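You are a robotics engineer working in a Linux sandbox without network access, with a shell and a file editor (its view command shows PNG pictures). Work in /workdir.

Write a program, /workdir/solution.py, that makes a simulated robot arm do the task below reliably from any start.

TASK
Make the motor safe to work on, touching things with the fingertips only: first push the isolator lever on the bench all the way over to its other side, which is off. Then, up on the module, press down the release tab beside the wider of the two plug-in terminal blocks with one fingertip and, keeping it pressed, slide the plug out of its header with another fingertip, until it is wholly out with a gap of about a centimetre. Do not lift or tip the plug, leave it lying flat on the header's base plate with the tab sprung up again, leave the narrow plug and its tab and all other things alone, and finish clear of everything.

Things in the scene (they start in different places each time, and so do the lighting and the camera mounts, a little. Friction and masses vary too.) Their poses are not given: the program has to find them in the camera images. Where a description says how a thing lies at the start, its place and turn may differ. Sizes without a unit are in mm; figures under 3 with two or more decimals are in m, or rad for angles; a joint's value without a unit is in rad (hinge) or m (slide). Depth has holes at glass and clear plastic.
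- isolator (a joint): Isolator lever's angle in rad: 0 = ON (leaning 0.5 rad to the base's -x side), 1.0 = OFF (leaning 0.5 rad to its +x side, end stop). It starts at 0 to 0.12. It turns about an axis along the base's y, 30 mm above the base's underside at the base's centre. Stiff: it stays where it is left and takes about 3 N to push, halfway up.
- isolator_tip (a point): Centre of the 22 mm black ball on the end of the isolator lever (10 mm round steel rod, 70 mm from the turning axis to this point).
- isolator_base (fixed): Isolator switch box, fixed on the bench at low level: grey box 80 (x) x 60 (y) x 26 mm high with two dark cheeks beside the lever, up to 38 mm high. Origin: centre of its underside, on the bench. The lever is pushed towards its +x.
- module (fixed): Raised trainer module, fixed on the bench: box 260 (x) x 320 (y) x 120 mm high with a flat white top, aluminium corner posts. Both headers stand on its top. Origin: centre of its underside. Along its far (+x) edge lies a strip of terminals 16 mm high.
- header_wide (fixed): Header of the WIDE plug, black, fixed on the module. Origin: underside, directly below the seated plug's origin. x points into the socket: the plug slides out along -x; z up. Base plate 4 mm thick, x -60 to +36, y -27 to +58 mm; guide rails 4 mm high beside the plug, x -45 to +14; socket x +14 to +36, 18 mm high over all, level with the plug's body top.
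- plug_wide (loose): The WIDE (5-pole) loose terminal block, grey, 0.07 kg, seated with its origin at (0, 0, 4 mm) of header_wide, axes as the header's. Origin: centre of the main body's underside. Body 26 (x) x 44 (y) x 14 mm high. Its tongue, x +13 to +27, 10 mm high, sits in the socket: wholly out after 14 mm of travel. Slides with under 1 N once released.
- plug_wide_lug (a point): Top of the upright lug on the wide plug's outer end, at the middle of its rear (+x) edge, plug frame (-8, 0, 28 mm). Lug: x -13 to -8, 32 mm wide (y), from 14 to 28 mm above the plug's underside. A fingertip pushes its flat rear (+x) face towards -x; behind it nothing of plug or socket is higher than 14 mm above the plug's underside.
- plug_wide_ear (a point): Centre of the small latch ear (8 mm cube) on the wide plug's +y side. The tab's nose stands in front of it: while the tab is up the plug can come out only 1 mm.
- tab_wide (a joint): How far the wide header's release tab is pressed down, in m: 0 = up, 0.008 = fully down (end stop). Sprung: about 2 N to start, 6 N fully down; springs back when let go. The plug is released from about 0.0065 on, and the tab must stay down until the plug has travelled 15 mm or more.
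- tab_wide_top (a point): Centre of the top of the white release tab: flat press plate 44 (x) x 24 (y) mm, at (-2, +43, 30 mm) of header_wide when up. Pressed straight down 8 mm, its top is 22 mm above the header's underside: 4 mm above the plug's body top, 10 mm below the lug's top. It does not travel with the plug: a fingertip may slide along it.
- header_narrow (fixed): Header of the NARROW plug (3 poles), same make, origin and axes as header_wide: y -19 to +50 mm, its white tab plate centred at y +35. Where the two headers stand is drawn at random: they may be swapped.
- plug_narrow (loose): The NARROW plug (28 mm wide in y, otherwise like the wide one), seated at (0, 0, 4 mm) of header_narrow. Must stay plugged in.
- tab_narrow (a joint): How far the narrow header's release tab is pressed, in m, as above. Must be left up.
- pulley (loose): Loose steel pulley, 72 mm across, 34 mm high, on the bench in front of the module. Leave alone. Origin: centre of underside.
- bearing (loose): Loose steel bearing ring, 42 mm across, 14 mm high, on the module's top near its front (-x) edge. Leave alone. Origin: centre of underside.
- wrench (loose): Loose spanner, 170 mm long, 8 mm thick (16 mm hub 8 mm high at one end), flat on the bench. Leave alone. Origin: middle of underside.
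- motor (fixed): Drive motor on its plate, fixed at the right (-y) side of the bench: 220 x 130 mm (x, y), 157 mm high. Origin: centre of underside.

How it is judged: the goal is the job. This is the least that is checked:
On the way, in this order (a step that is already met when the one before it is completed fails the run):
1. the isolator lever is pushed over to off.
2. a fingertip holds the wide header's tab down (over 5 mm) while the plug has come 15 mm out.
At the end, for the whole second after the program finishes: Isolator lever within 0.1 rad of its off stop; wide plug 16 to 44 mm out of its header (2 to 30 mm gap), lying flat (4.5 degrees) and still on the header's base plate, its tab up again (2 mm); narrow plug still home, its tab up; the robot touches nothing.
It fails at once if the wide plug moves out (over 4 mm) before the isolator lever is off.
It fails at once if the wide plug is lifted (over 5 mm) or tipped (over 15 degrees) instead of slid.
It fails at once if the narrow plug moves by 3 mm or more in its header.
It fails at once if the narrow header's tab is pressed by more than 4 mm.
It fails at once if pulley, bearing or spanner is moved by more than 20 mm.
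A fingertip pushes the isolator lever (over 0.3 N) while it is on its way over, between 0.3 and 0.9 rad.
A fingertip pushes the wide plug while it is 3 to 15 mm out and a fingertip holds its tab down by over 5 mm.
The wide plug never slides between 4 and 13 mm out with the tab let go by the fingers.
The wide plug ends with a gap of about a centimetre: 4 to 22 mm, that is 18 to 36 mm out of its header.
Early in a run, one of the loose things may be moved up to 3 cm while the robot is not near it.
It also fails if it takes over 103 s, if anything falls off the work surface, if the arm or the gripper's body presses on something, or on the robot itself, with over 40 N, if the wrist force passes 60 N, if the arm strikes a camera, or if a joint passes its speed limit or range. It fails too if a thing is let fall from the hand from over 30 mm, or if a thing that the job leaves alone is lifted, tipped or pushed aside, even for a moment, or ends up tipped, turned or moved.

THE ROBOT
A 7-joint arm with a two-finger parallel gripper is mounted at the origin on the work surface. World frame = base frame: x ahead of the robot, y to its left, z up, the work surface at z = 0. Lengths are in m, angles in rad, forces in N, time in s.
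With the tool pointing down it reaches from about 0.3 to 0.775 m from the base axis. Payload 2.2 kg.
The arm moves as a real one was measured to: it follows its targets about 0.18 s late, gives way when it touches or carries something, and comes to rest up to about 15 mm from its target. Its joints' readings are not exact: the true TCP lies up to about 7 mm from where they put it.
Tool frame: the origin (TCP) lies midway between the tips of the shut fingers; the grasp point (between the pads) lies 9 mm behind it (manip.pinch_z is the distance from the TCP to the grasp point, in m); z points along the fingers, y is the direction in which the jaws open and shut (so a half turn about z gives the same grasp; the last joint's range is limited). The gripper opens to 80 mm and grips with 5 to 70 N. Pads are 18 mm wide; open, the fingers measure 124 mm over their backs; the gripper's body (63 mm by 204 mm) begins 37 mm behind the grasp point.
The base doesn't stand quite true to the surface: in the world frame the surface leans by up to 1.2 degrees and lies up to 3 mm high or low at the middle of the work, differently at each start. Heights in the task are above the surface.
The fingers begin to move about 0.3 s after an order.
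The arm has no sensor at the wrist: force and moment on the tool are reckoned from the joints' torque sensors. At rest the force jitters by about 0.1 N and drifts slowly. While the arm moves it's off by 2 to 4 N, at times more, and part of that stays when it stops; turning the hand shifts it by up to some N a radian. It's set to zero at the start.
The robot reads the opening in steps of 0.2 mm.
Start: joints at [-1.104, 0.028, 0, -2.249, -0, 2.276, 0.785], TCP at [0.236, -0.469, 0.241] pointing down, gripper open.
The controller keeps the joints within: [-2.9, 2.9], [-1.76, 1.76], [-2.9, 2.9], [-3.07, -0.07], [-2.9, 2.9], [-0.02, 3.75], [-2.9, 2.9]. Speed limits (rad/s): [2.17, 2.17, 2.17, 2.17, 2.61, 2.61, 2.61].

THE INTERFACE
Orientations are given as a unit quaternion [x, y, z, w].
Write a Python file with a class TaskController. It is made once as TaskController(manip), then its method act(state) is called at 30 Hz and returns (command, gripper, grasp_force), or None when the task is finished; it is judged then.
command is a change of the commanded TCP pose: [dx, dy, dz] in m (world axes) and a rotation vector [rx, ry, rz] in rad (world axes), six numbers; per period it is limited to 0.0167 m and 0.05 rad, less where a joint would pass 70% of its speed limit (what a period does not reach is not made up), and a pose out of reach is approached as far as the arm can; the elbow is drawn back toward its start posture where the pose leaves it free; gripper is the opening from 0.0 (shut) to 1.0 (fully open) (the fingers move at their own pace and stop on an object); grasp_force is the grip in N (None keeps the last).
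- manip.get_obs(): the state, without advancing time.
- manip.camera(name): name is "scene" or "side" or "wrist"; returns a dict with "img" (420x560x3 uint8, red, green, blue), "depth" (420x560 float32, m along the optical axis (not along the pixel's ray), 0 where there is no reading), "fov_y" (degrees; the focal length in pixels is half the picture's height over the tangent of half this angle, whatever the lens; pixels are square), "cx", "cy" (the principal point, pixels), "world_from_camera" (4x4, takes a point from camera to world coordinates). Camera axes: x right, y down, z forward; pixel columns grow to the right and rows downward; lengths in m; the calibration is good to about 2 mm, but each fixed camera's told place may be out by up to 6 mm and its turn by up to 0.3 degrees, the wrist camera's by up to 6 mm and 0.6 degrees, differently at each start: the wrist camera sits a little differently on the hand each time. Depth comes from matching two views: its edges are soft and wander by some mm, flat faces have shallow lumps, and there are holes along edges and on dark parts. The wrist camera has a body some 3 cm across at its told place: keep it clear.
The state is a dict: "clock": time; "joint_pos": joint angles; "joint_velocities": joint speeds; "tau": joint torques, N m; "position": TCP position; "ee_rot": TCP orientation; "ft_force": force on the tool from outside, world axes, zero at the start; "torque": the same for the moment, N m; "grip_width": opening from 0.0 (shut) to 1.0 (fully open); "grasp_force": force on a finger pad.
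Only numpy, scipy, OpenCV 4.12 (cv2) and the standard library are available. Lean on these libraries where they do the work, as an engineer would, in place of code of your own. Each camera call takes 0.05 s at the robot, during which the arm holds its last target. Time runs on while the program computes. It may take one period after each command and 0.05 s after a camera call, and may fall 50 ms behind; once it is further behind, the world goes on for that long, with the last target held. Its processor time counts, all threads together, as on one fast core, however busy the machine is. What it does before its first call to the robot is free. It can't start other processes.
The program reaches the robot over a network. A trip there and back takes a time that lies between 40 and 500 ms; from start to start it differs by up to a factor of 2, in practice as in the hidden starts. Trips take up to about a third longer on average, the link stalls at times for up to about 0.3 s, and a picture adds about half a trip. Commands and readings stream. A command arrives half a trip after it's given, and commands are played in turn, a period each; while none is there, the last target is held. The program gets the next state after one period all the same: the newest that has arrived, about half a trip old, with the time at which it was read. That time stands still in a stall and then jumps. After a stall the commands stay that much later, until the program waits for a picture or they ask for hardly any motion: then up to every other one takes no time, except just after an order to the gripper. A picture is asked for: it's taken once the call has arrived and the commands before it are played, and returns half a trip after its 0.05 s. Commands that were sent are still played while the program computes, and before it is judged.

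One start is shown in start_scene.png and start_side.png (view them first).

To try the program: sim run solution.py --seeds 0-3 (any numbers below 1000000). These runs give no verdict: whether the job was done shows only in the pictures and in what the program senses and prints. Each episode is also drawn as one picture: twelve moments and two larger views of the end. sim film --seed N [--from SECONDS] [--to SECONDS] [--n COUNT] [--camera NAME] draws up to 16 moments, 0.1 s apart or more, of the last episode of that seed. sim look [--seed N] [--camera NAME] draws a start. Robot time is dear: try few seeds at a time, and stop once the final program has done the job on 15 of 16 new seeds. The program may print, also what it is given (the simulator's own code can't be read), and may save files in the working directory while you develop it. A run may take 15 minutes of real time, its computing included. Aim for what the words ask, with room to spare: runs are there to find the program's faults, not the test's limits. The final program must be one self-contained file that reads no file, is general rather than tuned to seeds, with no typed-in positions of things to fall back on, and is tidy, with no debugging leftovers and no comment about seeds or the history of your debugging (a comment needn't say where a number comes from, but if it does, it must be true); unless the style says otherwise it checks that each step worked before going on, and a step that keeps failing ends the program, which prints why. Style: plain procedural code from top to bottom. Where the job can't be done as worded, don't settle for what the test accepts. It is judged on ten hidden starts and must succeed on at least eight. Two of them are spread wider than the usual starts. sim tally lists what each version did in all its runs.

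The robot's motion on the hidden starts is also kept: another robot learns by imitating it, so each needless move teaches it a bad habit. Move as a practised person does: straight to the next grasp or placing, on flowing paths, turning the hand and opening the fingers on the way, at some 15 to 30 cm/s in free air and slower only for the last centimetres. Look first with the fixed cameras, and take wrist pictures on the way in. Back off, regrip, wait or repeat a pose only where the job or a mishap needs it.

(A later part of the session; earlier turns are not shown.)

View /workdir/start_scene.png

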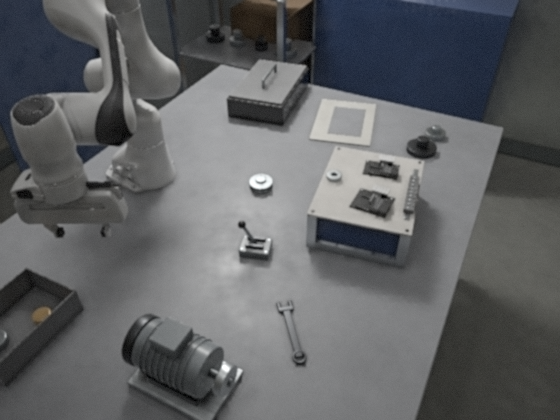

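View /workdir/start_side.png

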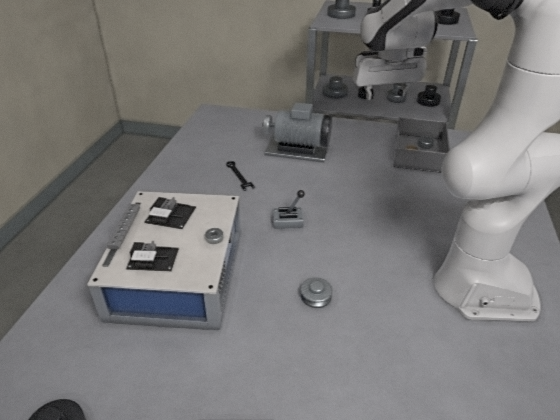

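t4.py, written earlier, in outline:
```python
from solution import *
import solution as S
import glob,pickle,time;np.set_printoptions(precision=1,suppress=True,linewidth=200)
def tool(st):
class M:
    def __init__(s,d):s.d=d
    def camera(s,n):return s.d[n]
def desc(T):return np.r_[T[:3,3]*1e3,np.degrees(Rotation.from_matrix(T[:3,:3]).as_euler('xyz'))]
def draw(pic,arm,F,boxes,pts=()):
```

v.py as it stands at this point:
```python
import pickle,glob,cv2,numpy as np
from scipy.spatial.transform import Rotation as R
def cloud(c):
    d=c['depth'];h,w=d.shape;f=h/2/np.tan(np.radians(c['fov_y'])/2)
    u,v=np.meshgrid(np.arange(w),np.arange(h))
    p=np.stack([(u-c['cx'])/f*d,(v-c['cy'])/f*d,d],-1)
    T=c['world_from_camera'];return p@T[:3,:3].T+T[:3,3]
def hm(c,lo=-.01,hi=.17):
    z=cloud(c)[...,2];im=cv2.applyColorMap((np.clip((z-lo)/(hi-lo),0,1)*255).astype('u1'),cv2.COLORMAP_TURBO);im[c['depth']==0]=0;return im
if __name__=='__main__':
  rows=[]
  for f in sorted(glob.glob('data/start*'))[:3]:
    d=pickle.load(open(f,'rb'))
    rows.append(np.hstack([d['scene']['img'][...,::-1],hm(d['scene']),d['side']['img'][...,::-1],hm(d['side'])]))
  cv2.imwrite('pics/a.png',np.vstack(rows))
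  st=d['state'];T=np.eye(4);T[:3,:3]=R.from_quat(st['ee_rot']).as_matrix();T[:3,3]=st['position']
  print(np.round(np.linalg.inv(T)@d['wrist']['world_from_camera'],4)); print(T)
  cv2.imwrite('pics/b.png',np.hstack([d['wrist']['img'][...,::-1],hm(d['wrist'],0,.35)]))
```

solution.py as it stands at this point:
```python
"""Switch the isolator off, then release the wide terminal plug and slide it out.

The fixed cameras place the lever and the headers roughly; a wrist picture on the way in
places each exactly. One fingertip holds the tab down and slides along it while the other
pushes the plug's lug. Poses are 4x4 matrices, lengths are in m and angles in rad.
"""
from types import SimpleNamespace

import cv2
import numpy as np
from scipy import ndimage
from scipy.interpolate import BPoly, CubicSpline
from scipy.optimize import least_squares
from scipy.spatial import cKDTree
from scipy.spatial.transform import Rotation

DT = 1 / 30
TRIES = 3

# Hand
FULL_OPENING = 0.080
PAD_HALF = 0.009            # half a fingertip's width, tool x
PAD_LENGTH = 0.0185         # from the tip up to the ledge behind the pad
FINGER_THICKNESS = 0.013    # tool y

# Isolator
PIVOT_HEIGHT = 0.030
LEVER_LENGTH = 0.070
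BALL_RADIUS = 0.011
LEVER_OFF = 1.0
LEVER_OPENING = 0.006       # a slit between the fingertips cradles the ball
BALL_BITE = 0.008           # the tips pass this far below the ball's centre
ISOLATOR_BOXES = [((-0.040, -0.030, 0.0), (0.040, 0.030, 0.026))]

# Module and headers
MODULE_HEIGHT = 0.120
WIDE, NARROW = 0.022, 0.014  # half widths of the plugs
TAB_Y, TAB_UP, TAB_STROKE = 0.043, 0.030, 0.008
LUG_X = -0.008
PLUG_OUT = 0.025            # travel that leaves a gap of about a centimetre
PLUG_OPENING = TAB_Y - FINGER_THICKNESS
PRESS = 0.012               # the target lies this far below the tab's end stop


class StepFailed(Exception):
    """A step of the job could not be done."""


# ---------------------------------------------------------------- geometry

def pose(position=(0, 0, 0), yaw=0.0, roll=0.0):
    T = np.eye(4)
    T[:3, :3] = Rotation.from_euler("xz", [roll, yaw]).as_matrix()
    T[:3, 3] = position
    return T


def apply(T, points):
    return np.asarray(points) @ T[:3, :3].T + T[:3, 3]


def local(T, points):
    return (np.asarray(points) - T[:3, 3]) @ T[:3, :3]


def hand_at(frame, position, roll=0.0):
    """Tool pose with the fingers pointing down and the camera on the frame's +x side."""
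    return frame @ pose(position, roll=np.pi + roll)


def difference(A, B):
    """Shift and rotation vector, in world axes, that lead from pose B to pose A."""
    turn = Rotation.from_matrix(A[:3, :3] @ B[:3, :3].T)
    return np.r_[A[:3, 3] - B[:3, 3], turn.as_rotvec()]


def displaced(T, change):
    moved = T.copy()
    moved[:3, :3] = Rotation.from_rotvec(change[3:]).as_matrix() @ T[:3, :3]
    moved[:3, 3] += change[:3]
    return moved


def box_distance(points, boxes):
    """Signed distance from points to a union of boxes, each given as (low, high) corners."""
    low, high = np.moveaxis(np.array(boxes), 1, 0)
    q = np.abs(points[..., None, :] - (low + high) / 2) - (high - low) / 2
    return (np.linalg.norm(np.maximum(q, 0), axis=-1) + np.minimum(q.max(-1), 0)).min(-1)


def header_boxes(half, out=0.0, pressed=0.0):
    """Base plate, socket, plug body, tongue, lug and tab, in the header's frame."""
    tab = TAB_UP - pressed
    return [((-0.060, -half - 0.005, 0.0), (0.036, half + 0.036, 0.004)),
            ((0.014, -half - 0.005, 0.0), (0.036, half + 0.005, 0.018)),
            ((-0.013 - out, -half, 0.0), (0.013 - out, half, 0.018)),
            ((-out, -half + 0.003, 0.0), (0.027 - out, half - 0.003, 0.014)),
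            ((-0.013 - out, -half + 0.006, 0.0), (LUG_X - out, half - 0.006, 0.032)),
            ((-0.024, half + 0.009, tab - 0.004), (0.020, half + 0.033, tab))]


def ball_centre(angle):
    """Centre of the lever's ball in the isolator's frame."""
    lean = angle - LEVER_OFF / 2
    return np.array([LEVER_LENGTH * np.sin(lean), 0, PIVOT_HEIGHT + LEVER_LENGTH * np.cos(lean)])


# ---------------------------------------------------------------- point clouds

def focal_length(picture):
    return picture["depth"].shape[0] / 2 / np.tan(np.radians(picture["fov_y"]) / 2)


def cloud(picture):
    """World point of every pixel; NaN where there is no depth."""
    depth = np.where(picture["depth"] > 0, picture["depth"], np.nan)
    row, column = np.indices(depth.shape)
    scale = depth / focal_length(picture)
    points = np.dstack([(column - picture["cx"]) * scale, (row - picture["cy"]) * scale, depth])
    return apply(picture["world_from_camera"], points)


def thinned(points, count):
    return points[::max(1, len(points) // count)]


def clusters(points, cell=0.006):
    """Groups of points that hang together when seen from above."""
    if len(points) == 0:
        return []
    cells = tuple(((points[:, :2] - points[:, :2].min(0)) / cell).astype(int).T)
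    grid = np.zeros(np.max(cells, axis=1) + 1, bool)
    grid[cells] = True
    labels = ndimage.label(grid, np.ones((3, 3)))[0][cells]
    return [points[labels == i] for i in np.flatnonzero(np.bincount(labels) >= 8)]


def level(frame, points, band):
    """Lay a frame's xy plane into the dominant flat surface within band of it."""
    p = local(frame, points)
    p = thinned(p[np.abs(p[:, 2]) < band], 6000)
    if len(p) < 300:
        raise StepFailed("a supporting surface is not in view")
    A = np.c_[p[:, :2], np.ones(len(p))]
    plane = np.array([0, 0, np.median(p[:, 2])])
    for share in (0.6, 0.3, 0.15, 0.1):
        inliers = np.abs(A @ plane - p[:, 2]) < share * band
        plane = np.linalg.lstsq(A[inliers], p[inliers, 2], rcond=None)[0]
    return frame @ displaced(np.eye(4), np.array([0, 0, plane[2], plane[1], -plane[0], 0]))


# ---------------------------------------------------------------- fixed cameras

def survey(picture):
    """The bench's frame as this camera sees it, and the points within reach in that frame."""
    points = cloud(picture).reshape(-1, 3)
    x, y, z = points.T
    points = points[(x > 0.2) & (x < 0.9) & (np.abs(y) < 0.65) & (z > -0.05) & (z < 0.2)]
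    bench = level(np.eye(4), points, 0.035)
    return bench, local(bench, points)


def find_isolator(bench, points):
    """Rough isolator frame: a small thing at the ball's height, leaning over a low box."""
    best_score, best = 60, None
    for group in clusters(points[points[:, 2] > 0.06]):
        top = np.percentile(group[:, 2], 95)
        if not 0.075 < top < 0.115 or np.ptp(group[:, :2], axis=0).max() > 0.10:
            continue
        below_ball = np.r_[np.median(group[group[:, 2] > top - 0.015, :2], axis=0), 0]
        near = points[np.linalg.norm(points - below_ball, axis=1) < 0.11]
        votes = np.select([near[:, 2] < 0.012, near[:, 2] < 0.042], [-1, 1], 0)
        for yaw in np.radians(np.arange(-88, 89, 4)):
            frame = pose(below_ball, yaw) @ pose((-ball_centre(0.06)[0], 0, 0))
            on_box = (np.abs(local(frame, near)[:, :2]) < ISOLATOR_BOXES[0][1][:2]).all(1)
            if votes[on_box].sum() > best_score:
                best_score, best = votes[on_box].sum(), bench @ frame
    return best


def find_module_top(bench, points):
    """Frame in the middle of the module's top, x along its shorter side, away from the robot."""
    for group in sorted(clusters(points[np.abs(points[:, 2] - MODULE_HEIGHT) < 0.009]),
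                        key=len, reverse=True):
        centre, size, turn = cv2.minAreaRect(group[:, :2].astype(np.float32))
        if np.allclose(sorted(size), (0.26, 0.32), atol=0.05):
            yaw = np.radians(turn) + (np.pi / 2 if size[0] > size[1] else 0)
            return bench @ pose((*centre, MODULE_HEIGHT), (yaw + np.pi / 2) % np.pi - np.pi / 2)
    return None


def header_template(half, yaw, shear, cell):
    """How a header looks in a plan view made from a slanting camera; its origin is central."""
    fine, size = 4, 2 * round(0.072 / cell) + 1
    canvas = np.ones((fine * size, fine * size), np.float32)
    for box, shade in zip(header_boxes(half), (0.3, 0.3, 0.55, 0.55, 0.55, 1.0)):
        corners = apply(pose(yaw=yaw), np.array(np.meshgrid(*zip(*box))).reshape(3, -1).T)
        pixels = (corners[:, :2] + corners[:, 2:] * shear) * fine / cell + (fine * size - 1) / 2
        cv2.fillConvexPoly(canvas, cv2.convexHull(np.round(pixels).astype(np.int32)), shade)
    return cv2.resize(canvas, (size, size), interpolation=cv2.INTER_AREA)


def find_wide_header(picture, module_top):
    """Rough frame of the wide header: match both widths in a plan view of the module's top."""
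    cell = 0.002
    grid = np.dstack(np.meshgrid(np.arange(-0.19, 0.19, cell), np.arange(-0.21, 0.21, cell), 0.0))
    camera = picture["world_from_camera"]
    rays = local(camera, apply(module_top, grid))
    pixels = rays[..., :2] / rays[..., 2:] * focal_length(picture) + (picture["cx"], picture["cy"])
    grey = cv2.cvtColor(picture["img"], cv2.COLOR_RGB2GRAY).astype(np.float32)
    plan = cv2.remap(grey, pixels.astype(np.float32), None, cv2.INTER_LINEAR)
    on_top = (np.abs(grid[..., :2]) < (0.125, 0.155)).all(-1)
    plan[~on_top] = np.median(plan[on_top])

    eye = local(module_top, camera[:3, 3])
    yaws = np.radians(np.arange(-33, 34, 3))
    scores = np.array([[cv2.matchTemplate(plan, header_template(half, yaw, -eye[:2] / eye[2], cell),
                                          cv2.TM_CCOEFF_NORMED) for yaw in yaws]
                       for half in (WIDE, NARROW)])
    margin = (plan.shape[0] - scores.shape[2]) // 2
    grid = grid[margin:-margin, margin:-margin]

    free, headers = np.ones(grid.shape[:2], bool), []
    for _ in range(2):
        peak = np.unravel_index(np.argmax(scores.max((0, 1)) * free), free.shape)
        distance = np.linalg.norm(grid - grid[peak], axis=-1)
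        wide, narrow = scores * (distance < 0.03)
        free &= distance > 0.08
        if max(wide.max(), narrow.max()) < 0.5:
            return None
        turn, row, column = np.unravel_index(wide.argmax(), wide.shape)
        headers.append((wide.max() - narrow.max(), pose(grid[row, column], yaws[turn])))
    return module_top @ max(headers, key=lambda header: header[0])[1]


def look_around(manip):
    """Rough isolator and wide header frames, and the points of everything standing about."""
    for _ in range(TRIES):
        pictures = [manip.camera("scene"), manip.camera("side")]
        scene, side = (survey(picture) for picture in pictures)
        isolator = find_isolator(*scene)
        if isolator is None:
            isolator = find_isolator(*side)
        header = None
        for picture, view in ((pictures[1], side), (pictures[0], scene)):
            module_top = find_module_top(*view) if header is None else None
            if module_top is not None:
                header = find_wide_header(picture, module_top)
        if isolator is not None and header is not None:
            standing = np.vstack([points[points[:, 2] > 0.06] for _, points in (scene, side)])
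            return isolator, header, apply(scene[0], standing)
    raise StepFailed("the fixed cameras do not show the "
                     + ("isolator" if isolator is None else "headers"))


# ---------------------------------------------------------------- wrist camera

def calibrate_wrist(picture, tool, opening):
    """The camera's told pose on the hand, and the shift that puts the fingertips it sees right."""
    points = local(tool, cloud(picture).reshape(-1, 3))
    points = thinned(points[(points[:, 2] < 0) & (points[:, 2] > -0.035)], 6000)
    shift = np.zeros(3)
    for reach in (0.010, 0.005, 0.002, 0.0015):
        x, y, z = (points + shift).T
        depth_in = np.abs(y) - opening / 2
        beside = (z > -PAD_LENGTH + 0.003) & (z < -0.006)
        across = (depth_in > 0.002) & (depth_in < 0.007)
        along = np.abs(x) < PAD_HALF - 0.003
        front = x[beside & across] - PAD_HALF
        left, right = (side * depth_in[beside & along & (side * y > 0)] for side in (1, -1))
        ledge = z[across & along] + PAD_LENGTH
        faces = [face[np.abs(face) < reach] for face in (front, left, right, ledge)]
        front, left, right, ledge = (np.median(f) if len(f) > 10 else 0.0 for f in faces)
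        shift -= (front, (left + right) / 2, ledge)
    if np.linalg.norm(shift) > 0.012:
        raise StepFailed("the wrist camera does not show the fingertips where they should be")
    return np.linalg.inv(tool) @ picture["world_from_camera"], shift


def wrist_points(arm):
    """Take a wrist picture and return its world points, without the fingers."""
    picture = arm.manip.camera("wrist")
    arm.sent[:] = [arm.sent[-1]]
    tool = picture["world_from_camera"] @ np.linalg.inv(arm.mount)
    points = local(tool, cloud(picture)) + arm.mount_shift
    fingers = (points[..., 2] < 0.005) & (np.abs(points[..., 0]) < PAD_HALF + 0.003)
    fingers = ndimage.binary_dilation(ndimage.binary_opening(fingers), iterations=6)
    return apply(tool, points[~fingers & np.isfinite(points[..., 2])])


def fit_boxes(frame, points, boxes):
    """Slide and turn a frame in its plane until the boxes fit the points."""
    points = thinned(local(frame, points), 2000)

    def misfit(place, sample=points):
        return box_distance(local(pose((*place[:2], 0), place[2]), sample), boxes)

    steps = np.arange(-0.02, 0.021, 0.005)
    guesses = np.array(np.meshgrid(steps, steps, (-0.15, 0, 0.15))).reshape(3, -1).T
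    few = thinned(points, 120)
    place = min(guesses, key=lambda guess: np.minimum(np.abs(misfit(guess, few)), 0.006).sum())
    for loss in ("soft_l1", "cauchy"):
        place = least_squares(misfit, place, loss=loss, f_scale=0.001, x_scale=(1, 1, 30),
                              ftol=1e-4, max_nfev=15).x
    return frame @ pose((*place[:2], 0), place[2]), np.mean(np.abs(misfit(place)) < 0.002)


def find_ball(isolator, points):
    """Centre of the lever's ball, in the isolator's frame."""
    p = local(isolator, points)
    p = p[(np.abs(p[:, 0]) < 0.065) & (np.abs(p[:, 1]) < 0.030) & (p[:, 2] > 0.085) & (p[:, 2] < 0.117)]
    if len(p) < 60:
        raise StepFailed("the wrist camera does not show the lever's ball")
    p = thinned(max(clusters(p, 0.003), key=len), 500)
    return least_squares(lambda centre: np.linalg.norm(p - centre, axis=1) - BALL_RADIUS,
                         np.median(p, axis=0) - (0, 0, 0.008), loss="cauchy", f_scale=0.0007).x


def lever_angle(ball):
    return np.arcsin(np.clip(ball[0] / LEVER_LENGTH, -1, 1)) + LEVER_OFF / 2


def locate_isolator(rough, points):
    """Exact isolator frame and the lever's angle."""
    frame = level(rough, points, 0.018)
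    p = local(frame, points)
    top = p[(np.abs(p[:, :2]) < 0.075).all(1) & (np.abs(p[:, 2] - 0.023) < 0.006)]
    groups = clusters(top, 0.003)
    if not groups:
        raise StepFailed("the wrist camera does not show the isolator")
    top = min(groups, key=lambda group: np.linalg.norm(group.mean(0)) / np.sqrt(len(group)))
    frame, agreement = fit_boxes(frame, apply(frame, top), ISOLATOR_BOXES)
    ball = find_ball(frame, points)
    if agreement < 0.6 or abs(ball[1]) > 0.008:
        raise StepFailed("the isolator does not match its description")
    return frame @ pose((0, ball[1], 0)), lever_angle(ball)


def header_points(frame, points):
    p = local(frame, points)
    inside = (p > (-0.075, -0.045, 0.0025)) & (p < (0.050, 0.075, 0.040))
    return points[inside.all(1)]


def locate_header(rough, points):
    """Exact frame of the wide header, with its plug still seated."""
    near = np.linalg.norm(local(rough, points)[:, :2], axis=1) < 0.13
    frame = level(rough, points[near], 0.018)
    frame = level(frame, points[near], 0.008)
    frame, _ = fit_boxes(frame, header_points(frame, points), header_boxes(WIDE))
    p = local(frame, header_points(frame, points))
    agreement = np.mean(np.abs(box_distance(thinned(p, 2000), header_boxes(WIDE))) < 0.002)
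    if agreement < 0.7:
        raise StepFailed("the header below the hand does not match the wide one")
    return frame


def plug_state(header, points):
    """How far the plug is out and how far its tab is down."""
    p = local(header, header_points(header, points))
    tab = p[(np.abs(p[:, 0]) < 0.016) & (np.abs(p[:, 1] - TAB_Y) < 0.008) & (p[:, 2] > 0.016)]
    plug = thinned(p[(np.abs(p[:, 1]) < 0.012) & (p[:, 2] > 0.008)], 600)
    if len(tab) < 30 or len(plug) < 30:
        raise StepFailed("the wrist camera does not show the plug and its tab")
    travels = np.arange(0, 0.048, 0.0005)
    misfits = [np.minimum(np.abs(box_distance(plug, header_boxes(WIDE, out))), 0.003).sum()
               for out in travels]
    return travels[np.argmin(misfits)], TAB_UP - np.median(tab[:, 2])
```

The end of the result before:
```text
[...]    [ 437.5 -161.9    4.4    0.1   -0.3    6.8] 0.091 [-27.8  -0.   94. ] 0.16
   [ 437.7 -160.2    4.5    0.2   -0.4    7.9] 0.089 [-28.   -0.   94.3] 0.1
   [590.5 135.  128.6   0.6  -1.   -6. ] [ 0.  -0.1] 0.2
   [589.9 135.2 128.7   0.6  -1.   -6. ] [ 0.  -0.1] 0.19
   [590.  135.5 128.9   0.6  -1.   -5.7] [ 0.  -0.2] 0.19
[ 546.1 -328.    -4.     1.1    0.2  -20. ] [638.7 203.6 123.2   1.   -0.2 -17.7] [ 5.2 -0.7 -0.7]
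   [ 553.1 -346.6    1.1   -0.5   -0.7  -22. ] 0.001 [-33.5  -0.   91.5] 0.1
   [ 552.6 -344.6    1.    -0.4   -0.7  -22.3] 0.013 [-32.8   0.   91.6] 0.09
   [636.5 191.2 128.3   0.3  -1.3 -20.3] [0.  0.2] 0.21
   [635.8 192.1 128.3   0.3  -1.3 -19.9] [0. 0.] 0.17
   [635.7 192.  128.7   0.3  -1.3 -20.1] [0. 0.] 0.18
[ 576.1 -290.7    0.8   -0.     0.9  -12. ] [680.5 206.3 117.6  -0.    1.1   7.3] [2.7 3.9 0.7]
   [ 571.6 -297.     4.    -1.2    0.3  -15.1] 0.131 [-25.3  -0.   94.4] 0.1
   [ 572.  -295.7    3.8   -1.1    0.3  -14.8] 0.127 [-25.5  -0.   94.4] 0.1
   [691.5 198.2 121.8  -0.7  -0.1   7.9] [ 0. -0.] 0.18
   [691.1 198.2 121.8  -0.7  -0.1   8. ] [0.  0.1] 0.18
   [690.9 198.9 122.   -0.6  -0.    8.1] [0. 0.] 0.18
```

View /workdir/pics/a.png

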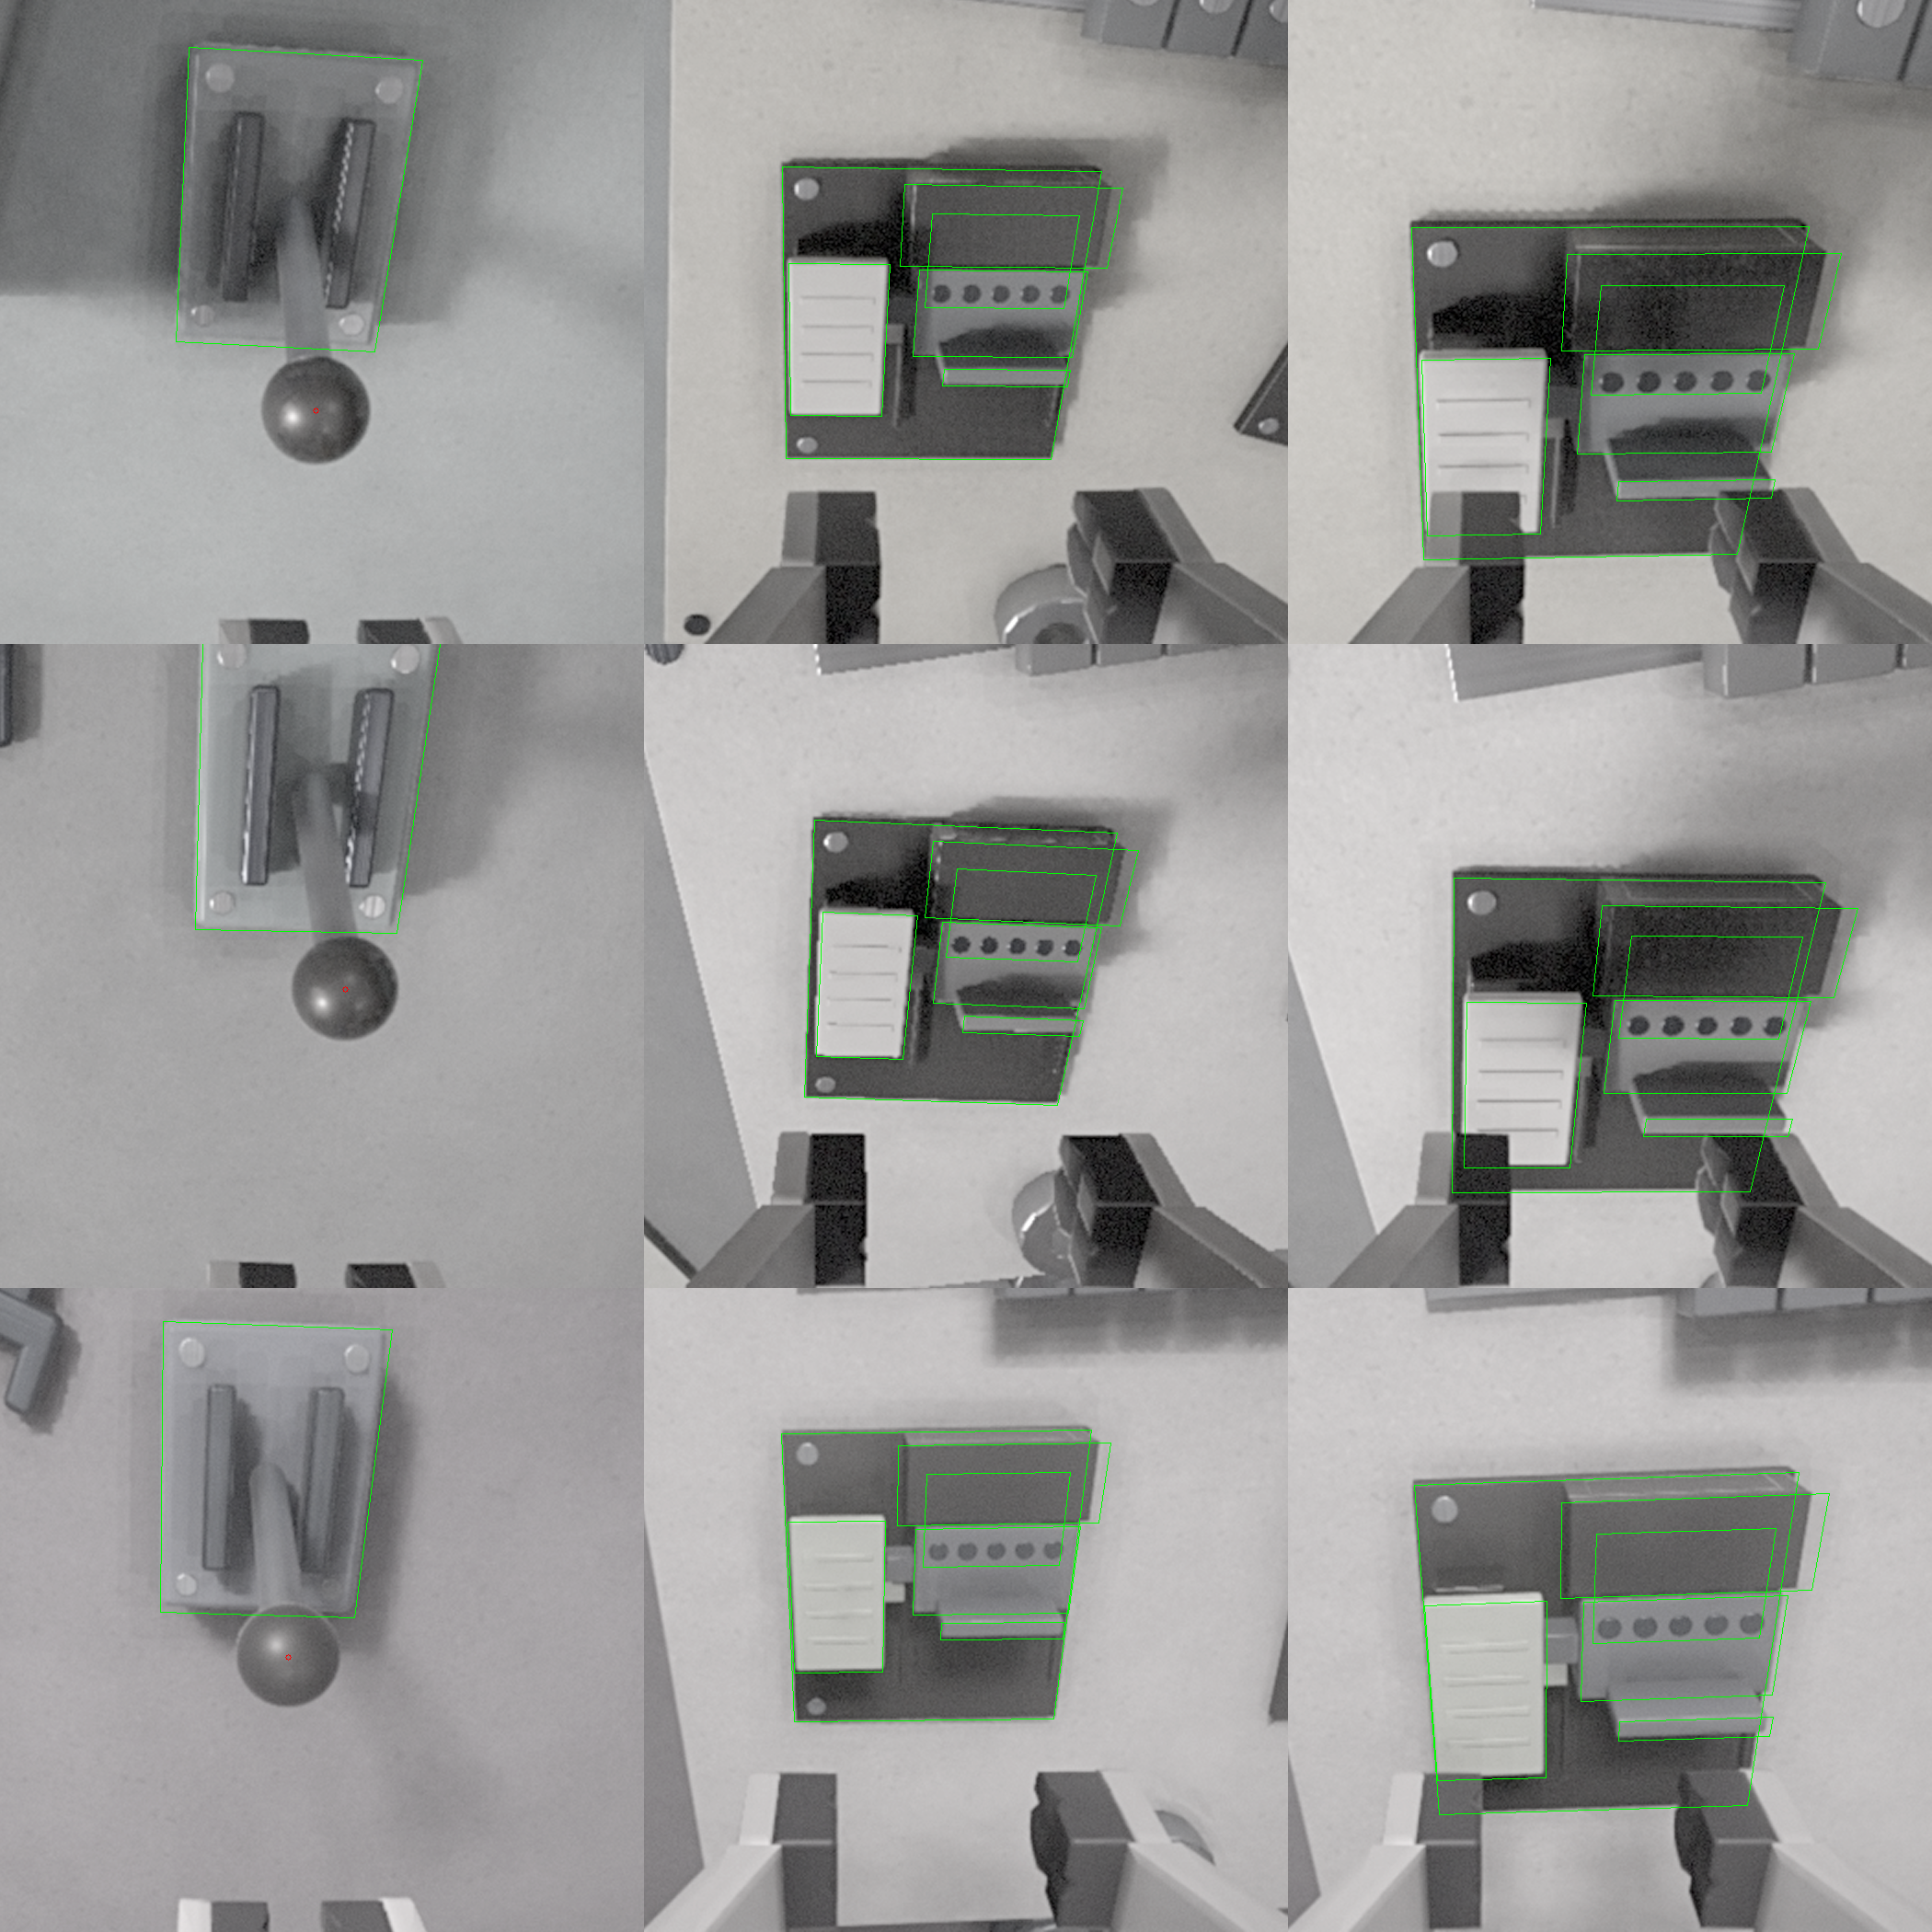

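```bash
cd /workdir; python3 - <<'E'
s=open('solution.py').read()
def rep(a,b):
    global s
    assert s.count(a)==1,a
    s=s.replace(a,b)
rep("((0.014, -half - 0.005, 0.0), (0.036, half + 0.005, 0.018))","((0.014, -half - 0.003, 0.0), (0.036, half + 0.003, 0.018))")
rep("BPoly, CubicSpline","BPoly")
rep('''def level(frame, points, band):
    """Lay a frame's xy plane into the dominant flat surface within band of it."""
    p = local(frame, points)
    p = thinned(p[np.abs(p[:, 2]) < band], 6000)''','''def level(frame, points, tolerance):
    """Lay a frame's xy plane into the dominant flat surface near it."""
    p = local(frame, points)
    p = thinned(p[np.abs(p[:, 2]) < 0.04], 6000)''')
rep('''    for share in (0.6, 0.3, 0.15, 0.1):
        inliers = np.abs(A @ plane - p[:, 2]) < share * band''','''    for factor in (6, 3, 1.5, 1, 1):
        inliers = np.abs(A @ plane - p[:, 2]) < factor * tolerance''')
rep('''    bench = level(np.eye(4), points, 0.035)
    return bench, local(bench, points)''','''    bench = level(np.eye(4), points, 0.0035)
    points = local(bench, points)
    # The middle of the work lies nearer to z = 0 than the depth can tell.
    bench[2, 3] -= apply(bench, (0.5, 0, 0))[2]
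    return bench, points''')
rep("frame = level(rough, points, 0.018)","frame = level(rough, points, 0.0015)")
rep('''    frame = level(rough, points[near], 0.018)
    frame = level(frame, points[near], 0.008)
''','''    frame = level(rough, points[near], 0.001)
''')
rep("np.arange(-0.02, 0.021, 0.005)","np.linspace(-0.028, 0.028, 9)")
rep('''PRESS = 0.012               # the target lies this far below the tab's end stop
''','''PRESS = 0.010               # the target lies this far below the tab's end stop

# Motion
FAST, NEAR, SLOW = 0.26, 0.08, 0.025    # m/s: in free air, close by, in contact
TURN_RATE = 0.9                         # rad/s
PLAY = np.array([0.0055, 0.002, 0.002])  # lost to joint friction: outward, sideways, upward
''')
s+='''

# ---------------------------------------------------------------- motion

def tool_pose(state):
    T = pose(state["position"])
    T[:3, :3] = Rotation.from_quat(state["ee_rot"]).as_matrix()
    return T


def tick(arm, goal, play, pressing=False):
    """Command one period: the goal, plus the friction's play, plus a trim for what is left."""
    command = displaced(goal, arm.trim + np.r_[play, 0, 0, 0])
    change = difference(command, arm.command)
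    arm.goal, arm.play, arm.command = goal, play, command
    arm.sent.append((goal, arm.trim.copy()))
    clock = arm.state["clock"]
    arm.state = yield change, arm.opening / FULL_OPENING, None
    if arm.state["clock"] == clock:
        return

    # A reading answers the command sent arm.lag periods ago; fast moves show how many those are.
    recent = arm.sent[:-45:-1]
    answered, trim_then = recent[min(round(arm.lag), len(recent) - 1)]
    before = recent[min(round(arm.lag) + 1, len(recent) - 1)][0]
    speed = np.linalg.norm(answered[:3, 3] - before[:3, 3]) / DT
    if speed > 0.12:
        gaps = [np.linalg.norm(T[:3, 3] - arm.state["position"]) for T, _ in recent]
        arm.lag += 0.1 * (np.argmin(gaps) - arm.lag)
    wanted = trim_then + difference(answered, tool_pose(arm.state))
    if pressing:
        wanted[2] = arm.trim[2]
    arm.trim += (wanted - arm.trim) * DT / 0.3 / (1 + (speed / 0.04) ** 4)
    arm.trim = np.clip(arm.trim, -TRIM_LIMIT, TRIM_LIMIT)


def friction_play(positions, play):
    """For each point of a path, how far the target must lead it to take up the joints' friction."""
    plays = []
    for position, step in zip(positions, np.diff(positions, axis=0, prepend=positions[:1])):
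        axes = pose(yaw=np.arctan2(position[1], position[0]))[:3, :3]
        play = axes @ np.clip((play + 3 * step) @ axes, -PLAY, PLAY)
        plays.append(play)
    return np.array(plays)


def move(arm, waypoints, blend=0.4, pressing=False):
    """Flow through (pose, speed) waypoints, rounding the start, corners and end over blend s."""
    start = arm.goal
    knots = np.array([np.zeros(6)] + [difference(T, start) for T, _ in waypoints])
    legs = np.diff(knots, axis=0)
    spans = np.maximum(np.linalg.norm(legs[:, :3], axis=1) / [speed for _, speed in waypoints],
                       np.linalg.norm(legs[:, 3:], axis=1) / TURN_RATE)
    times = np.r_[0, np.cumsum(spans + 1e-6)]
    clock = np.arange(-blend / 2, times[-1] + blend / 2 + DT, DT)
    path = np.column_stack([np.interp(clock, times, knot) for knot in knots.T])
    path = np.c_[path, friction_play(start[:3, 3] + path[:, :3], arm.play)]
    window = np.hanning(2 * round(blend / DT / 2) + 3)[1:-1]
    for sample in ndimage.convolve1d(path, window / window.sum(), axis=0, mode="nearest"):
        yield from tick(arm, displaced(start, sample[:6]), sample[6:], pressing)


def hold_until(arm, condition, seconds, pressing=False):
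    """Keep the goal, trimming on, until the tool's position meets the condition."""
    for _ in range(round(seconds / DT)):
        if condition(arm.state["position"]):
            return True
        yield from tick(arm, arm.goal, arm.play, pressing)
    return False


def unload(arm):
    """Fold the trim into the goal, so that the next move lets go of the load it stands for."""
    arm.goal = displaced(arm.goal, arm.trim)
    arm.trim = np.zeros(6)
    arm.sent[:] = [(arm.goal, arm.trim.copy())]


def arc(start, end, apex):
    """Waypoints of a flight that leaves start toward the height apex and comes down on end."""
    change = difference(end, start)
    rise = np.array([0, 0, apex - start[2, 3], 0, 0, 0])
    controls = np.array([np.zeros(6), rise, np.r_[change[:2], rise[2], change[3:]], change])
    curve = BPoly(controls[:, None], [0, 1])
    return [(displaced(start, curve(t)), FAST) for t in np.linspace(0, 1, 17)[1:]]


# ---------------------------------------------------------------- the job

def lever_touch(angle):
    """Where the TCP is, in the isolator's frame, when the fingertips push the ball at angle."""
    return ball_centre(angle) - (BALL_RADIUS + PAD_HALF, 0, BALL_BITE)


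def lever_roll(isolator, standing):
    """The least sideways tilt that keeps the hand's body and camera clear of tall neighbours."""
    body = [(x, y, -0.046) for x in (-0.032, 0, 0.032) for y in np.linspace(-0.102, 0.102, 11)]
    camera = [(x, y, -0.072) for x in (0.070, 0.105) for y in (-0.04, 0, 0.04)]
    p = local(isolator, standing)
    others = cKDTree(standing[np.linalg.norm(p[:, :2], axis=1) > 0.055])

    def clearance(roll):
        swept = np.vstack([apply(hand_at(isolator, lever_touch(angle), roll), body + camera)
                           for angle in np.linspace(-0.2, 1.1, 6)])
        return others.query(swept, k=5, distance_upper_bound=0.03)[0][:, -1].min()

    return max((0, 0.1, -0.1, 0.2, -0.2, 0.3, -0.3, 0.4, -0.4), key=clearance)


def switch_off(arm, rough, standing):
    """Push the isolator lever over to its off stop. Returns the pose just above it."""
    roll = lever_roll(rough, standing)
    arm.opening = LEVER_OPENING
    yield from move(arm, arc(arm.goal, hand_at(rough, (-0.060, 0, 0.155), roll), arm.goal[2, 3]), 0.7)
    isolator, angle = locate_isolator(rough, wrist_points(arm))

    def at(position):
        return hand_at(isolator, position, roll)

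    way = []
    for _ in range(TRIES):
        behind = lever_touch(angle) - (0.015, 0, 0)
        way += [(at(behind + (0, 0, 0.035)), 0.15), (at(behind), 0.12)]
        way += [(at(lever_touch(a)), NEAR) for a in np.linspace(angle, LEVER_OFF, 9)]
        way += [(at(lever_touch(LEVER_OFF) + (0.007, 0, -0.001)), 0.04)]
        yield from move(arm, way)
        angle = lever_angle(find_ball(isolator, wrist_points(arm)))
        unload(arm)
        clear = lever_touch(min(angle, LEVER_OFF)) - (0.006, 0, 0)
        way = [(at(clear + (0, 0, 0.012)), 0.15), (at(clear + (0, 0, 0.05)), FAST)]
        if angle > LEVER_OFF - 0.05:
            return way
    yield from move(arm, way)
    raise StepFailed(f"the isolator lever stays at {angle:.2f} rad, short of its off stop")


def press_and_slide(arm, header, out):
    """With the plug out by the given length: press the tab, slide the plug on, rise again."""
    def at(x, z):
        return hand_at(header, (x, TAB_Y / 2, z))

    def place(position):
        return local(header, position) - (0, TAB_Y / 2, 0)

    landing = LUG_X + PAD_HALF - out + 0.009
    finish = LUG_X + PAD_HALF - PLUG_OUT
    down = TAB_UP - TAB_STROKE

    yield from move(arm, [(at(landing, TAB_UP + 0.020), 0.12), (at(landing, TAB_UP + 0.007), 0.04)])
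    done = yield from hold_until(
        arm, lambda p: (np.abs(place(p)[:2] - (landing, 0)) < (0.005, 0.004)).all(), 4)
    if done:
        yield from move(arm, [(at(landing, down - PRESS), 0.04)], pressing=True)
        done = yield from hold_until(arm, lambda p: place(p)[2] < down + 0.0015, 2, pressing=True)
    if done:
        yield from move(arm, [(at(finish, down - PRESS), SLOW)], pressing=True)
        yield from hold_until(arm, lambda p: place(p)[0] < finish + 0.002, 4, pressing=True)

    unload(arm)
    back = place(arm.state["position"])[0] + 0.004
    yield from move(arm, [(at(back, down), NEAR), (at(back + 0.004, TAB_UP + 0.008), NEAR),
                          (at(back + 0.006, 0.085), 0.2)])


def pull_plug(arm, rough, way_out):
    """Fly from the lever to the wide plug and slide it out of its header."""
    arm.opening = PLUG_OPENING
    view = hand_at(rough, (0.010, TAB_Y / 2, 0.085))
    yield from move(arm, way_out + arc(way_out[-1][0], view, view[2, 3] + 0.04), 0.5)
    header = locate_header(rough, wrist_points(arm))
    out = 0.0
    for _ in range(TRIES):
        yield from press_and_slide(arm, header, out)
        out, pressed = plug_state(header, wrist_points(arm))
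        if out > 0.036:
            raise StepFailed(f"the plug has slid too far, {out * 1000:.0f} mm")
        if out > 0.0195 and pressed < 0.002:
            return out
    raise StepFailed(f"the plug stays {out * 1000:.0f} mm out, its tab {pressed * 1000:.0f} mm down")


def job(manip, state):
    start = tool_pose(state)
    arm = SimpleNamespace(manip=manip, state=state, goal=start, command=start, lag=18.0,
                          trim=np.zeros(6), play=np.zeros(3), sent=[(start, np.zeros(6))],
                          opening=FULL_OPENING)
    try:
        isolator, header, standing = look_around(manip)
        arm.mount, arm.mount_shift = calibrate_wrist(manip.camera("wrist"), start,
                                                     state["grip_width"] * FULL_OPENING)
        way_out = yield from switch_off(arm, isolator, standing)
        out = yield from pull_plug(arm, header, way_out)
        print(f"Done: the isolator is off and the wide plug is {out * 1000:.1f} mm out.")
    except StepFailed as reason:
        print(f"Stopped: {reason}.")


class TaskController:
    def __init__(self, manip):
        self.manip = manip
        self.steps = None

    def act(self, state):
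        if self.steps is None:
            self.steps = job(self.manip, state)
            return next(self.steps, None)
        try:
            return self.steps.send(state)
        except StopIteration:
            return None
'''
rep("# lost to joint friction: outward, sideways, upward\n","# lost to joint friction: outward, sideways, upward\nTRIM_LIMIT = np.array([0.025, 0.025, 0.015, 0.04, 0.04, 0.04])\n")
open('solution.py','w').write(s)
E
cat > shim.py <<'E'

import pickle,time
LOG={'t':[],'pics':[],'ev':[]}
_tick=tick
def tick(arm,goal,play,pressing=False):
    LOG['t'].append((goal,play,arm.trim.copy(),arm.lag,pressing,arm.state));LOG['cal']=(arm.mount,arm.mount_shift)
    yield from _tick(arm,goal,play,pressing)
def _wrap(n):
    f=globals()[n]
    def g(*a):
        r=f(*a);LOG['ev'].append((n,len(LOG['t']),r));return r
    globals()[n]=g
for _n in('locate_isolator','locate_header','plug_state','lever_angle','lever_roll','look_around'):_wrap(_n)
class _M:
    def __init__(s,m):s.m=m
    def camera(s,n):
        p=s.m.camera(n);LOG['pics'].append((n,len(LOG['t']),p));return p
_TC=TaskController
class TaskController(_TC):
    def __init__(s,m):super().__init__(_M(m))
    def act(s,st):
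        r=super().act(st)
        if r is None:
            n='data/run_%d.pkl'%(time.time_ns()//1000%10**10);pickle.dump(LOG,open(n,'wb'))
            print(n,[(e[0],np.round(e[2],4).tolist()) for e in LOG['ev'] if e[0] in('plug_state','lever_angle','lever_roll')])
        return r
E
cat > show.py <<'E'
from t4 import *
import sys
L=pickle.load(open(sys.argv[1],'rb'));ev={e[0]:e for e in L['ev']};step=int(sys.argv[2]) if len(sys.argv)>2 else 3
iso=ev['locate_isolator'][2][0];H=ev['locate_header'][2] if 'locate_header' in ev else None
pt=[p[1] for p in L['pics']]
for i,(g,pl,tr,lag,pr,st) in enumerate(L['t']):
    if i in pt:print('-- picture')
    if i<pt[3]-6 or (len(pt)>5 and pt[4]+30<i<pt[5]-6) or i%step:continue
    F=iso if H is None or i<pt[4]+31 else H
    o=0 if F is iso else np.array([0,21.5,0])
    print(i,'%.2f'%st['clock'],'goal',local(F,g[:3,3])*1e3-o,'meas',local(F,st['position'])*1e3-o,'rot',np.degrees(difference(tool(st),g)[3:]@F[:3,:3]),'play',pl@F[:3,:3]*1e3,'trim',tr[:3]@F[:3,:3]*1e3,'F',st['ft_force']@F[:3,:3],'%.0f'%lag,int(pr))
cv2.imwrite('pics/a.png',np.hstack([p[2]['img'][...,::-1] for p in L['pics'][3:]]))
E
cat solution.py shim.py > dev.py; sim run dev.py --seeds 0-1
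```

```text
seed 0: ran (27.74 s, 0.18 s of it while the program computed)
  peaks (forces smoothed over 0.04 s; joint_speed as a share of its limit): {'wrist_N': 12.14, 'joint_speed': 0.34}
  printed:
    Done: the isolator is off and the wide plug is 28.0 mm out.
    data/run_3868910601.pkl [('lever_roll', 0.3), ('lever_angle', 0.0844), ('lever_angle', 1.0205), ('plug_state', [0.0005, 0.0001]), ('plug_state', [0.028, -0.0007])]
seed 1: ran (21.17 s, 0.3 s of it while the program computed)
  peaks (forces smoothed over 0.04 s; joint_speed as a share of its limit): {'wrist_N': 9.19, 'joint_speed': 0.25}
  printed:
    Done: the isolator is off and the wide plug is 26.5 mm out.
    data/run_3864062280.pkl [('lever_roll', 0), ('lever_angle', 0.1284), ('lever_angle', 1.0081), ('plug_state', [0.0265, -0.0])]
seed 0 drawn, picture: /workdir/pics/film_17_0.png
seed 1 drawn, picture: /workdir/pics/film_17_1.png
2 run
```

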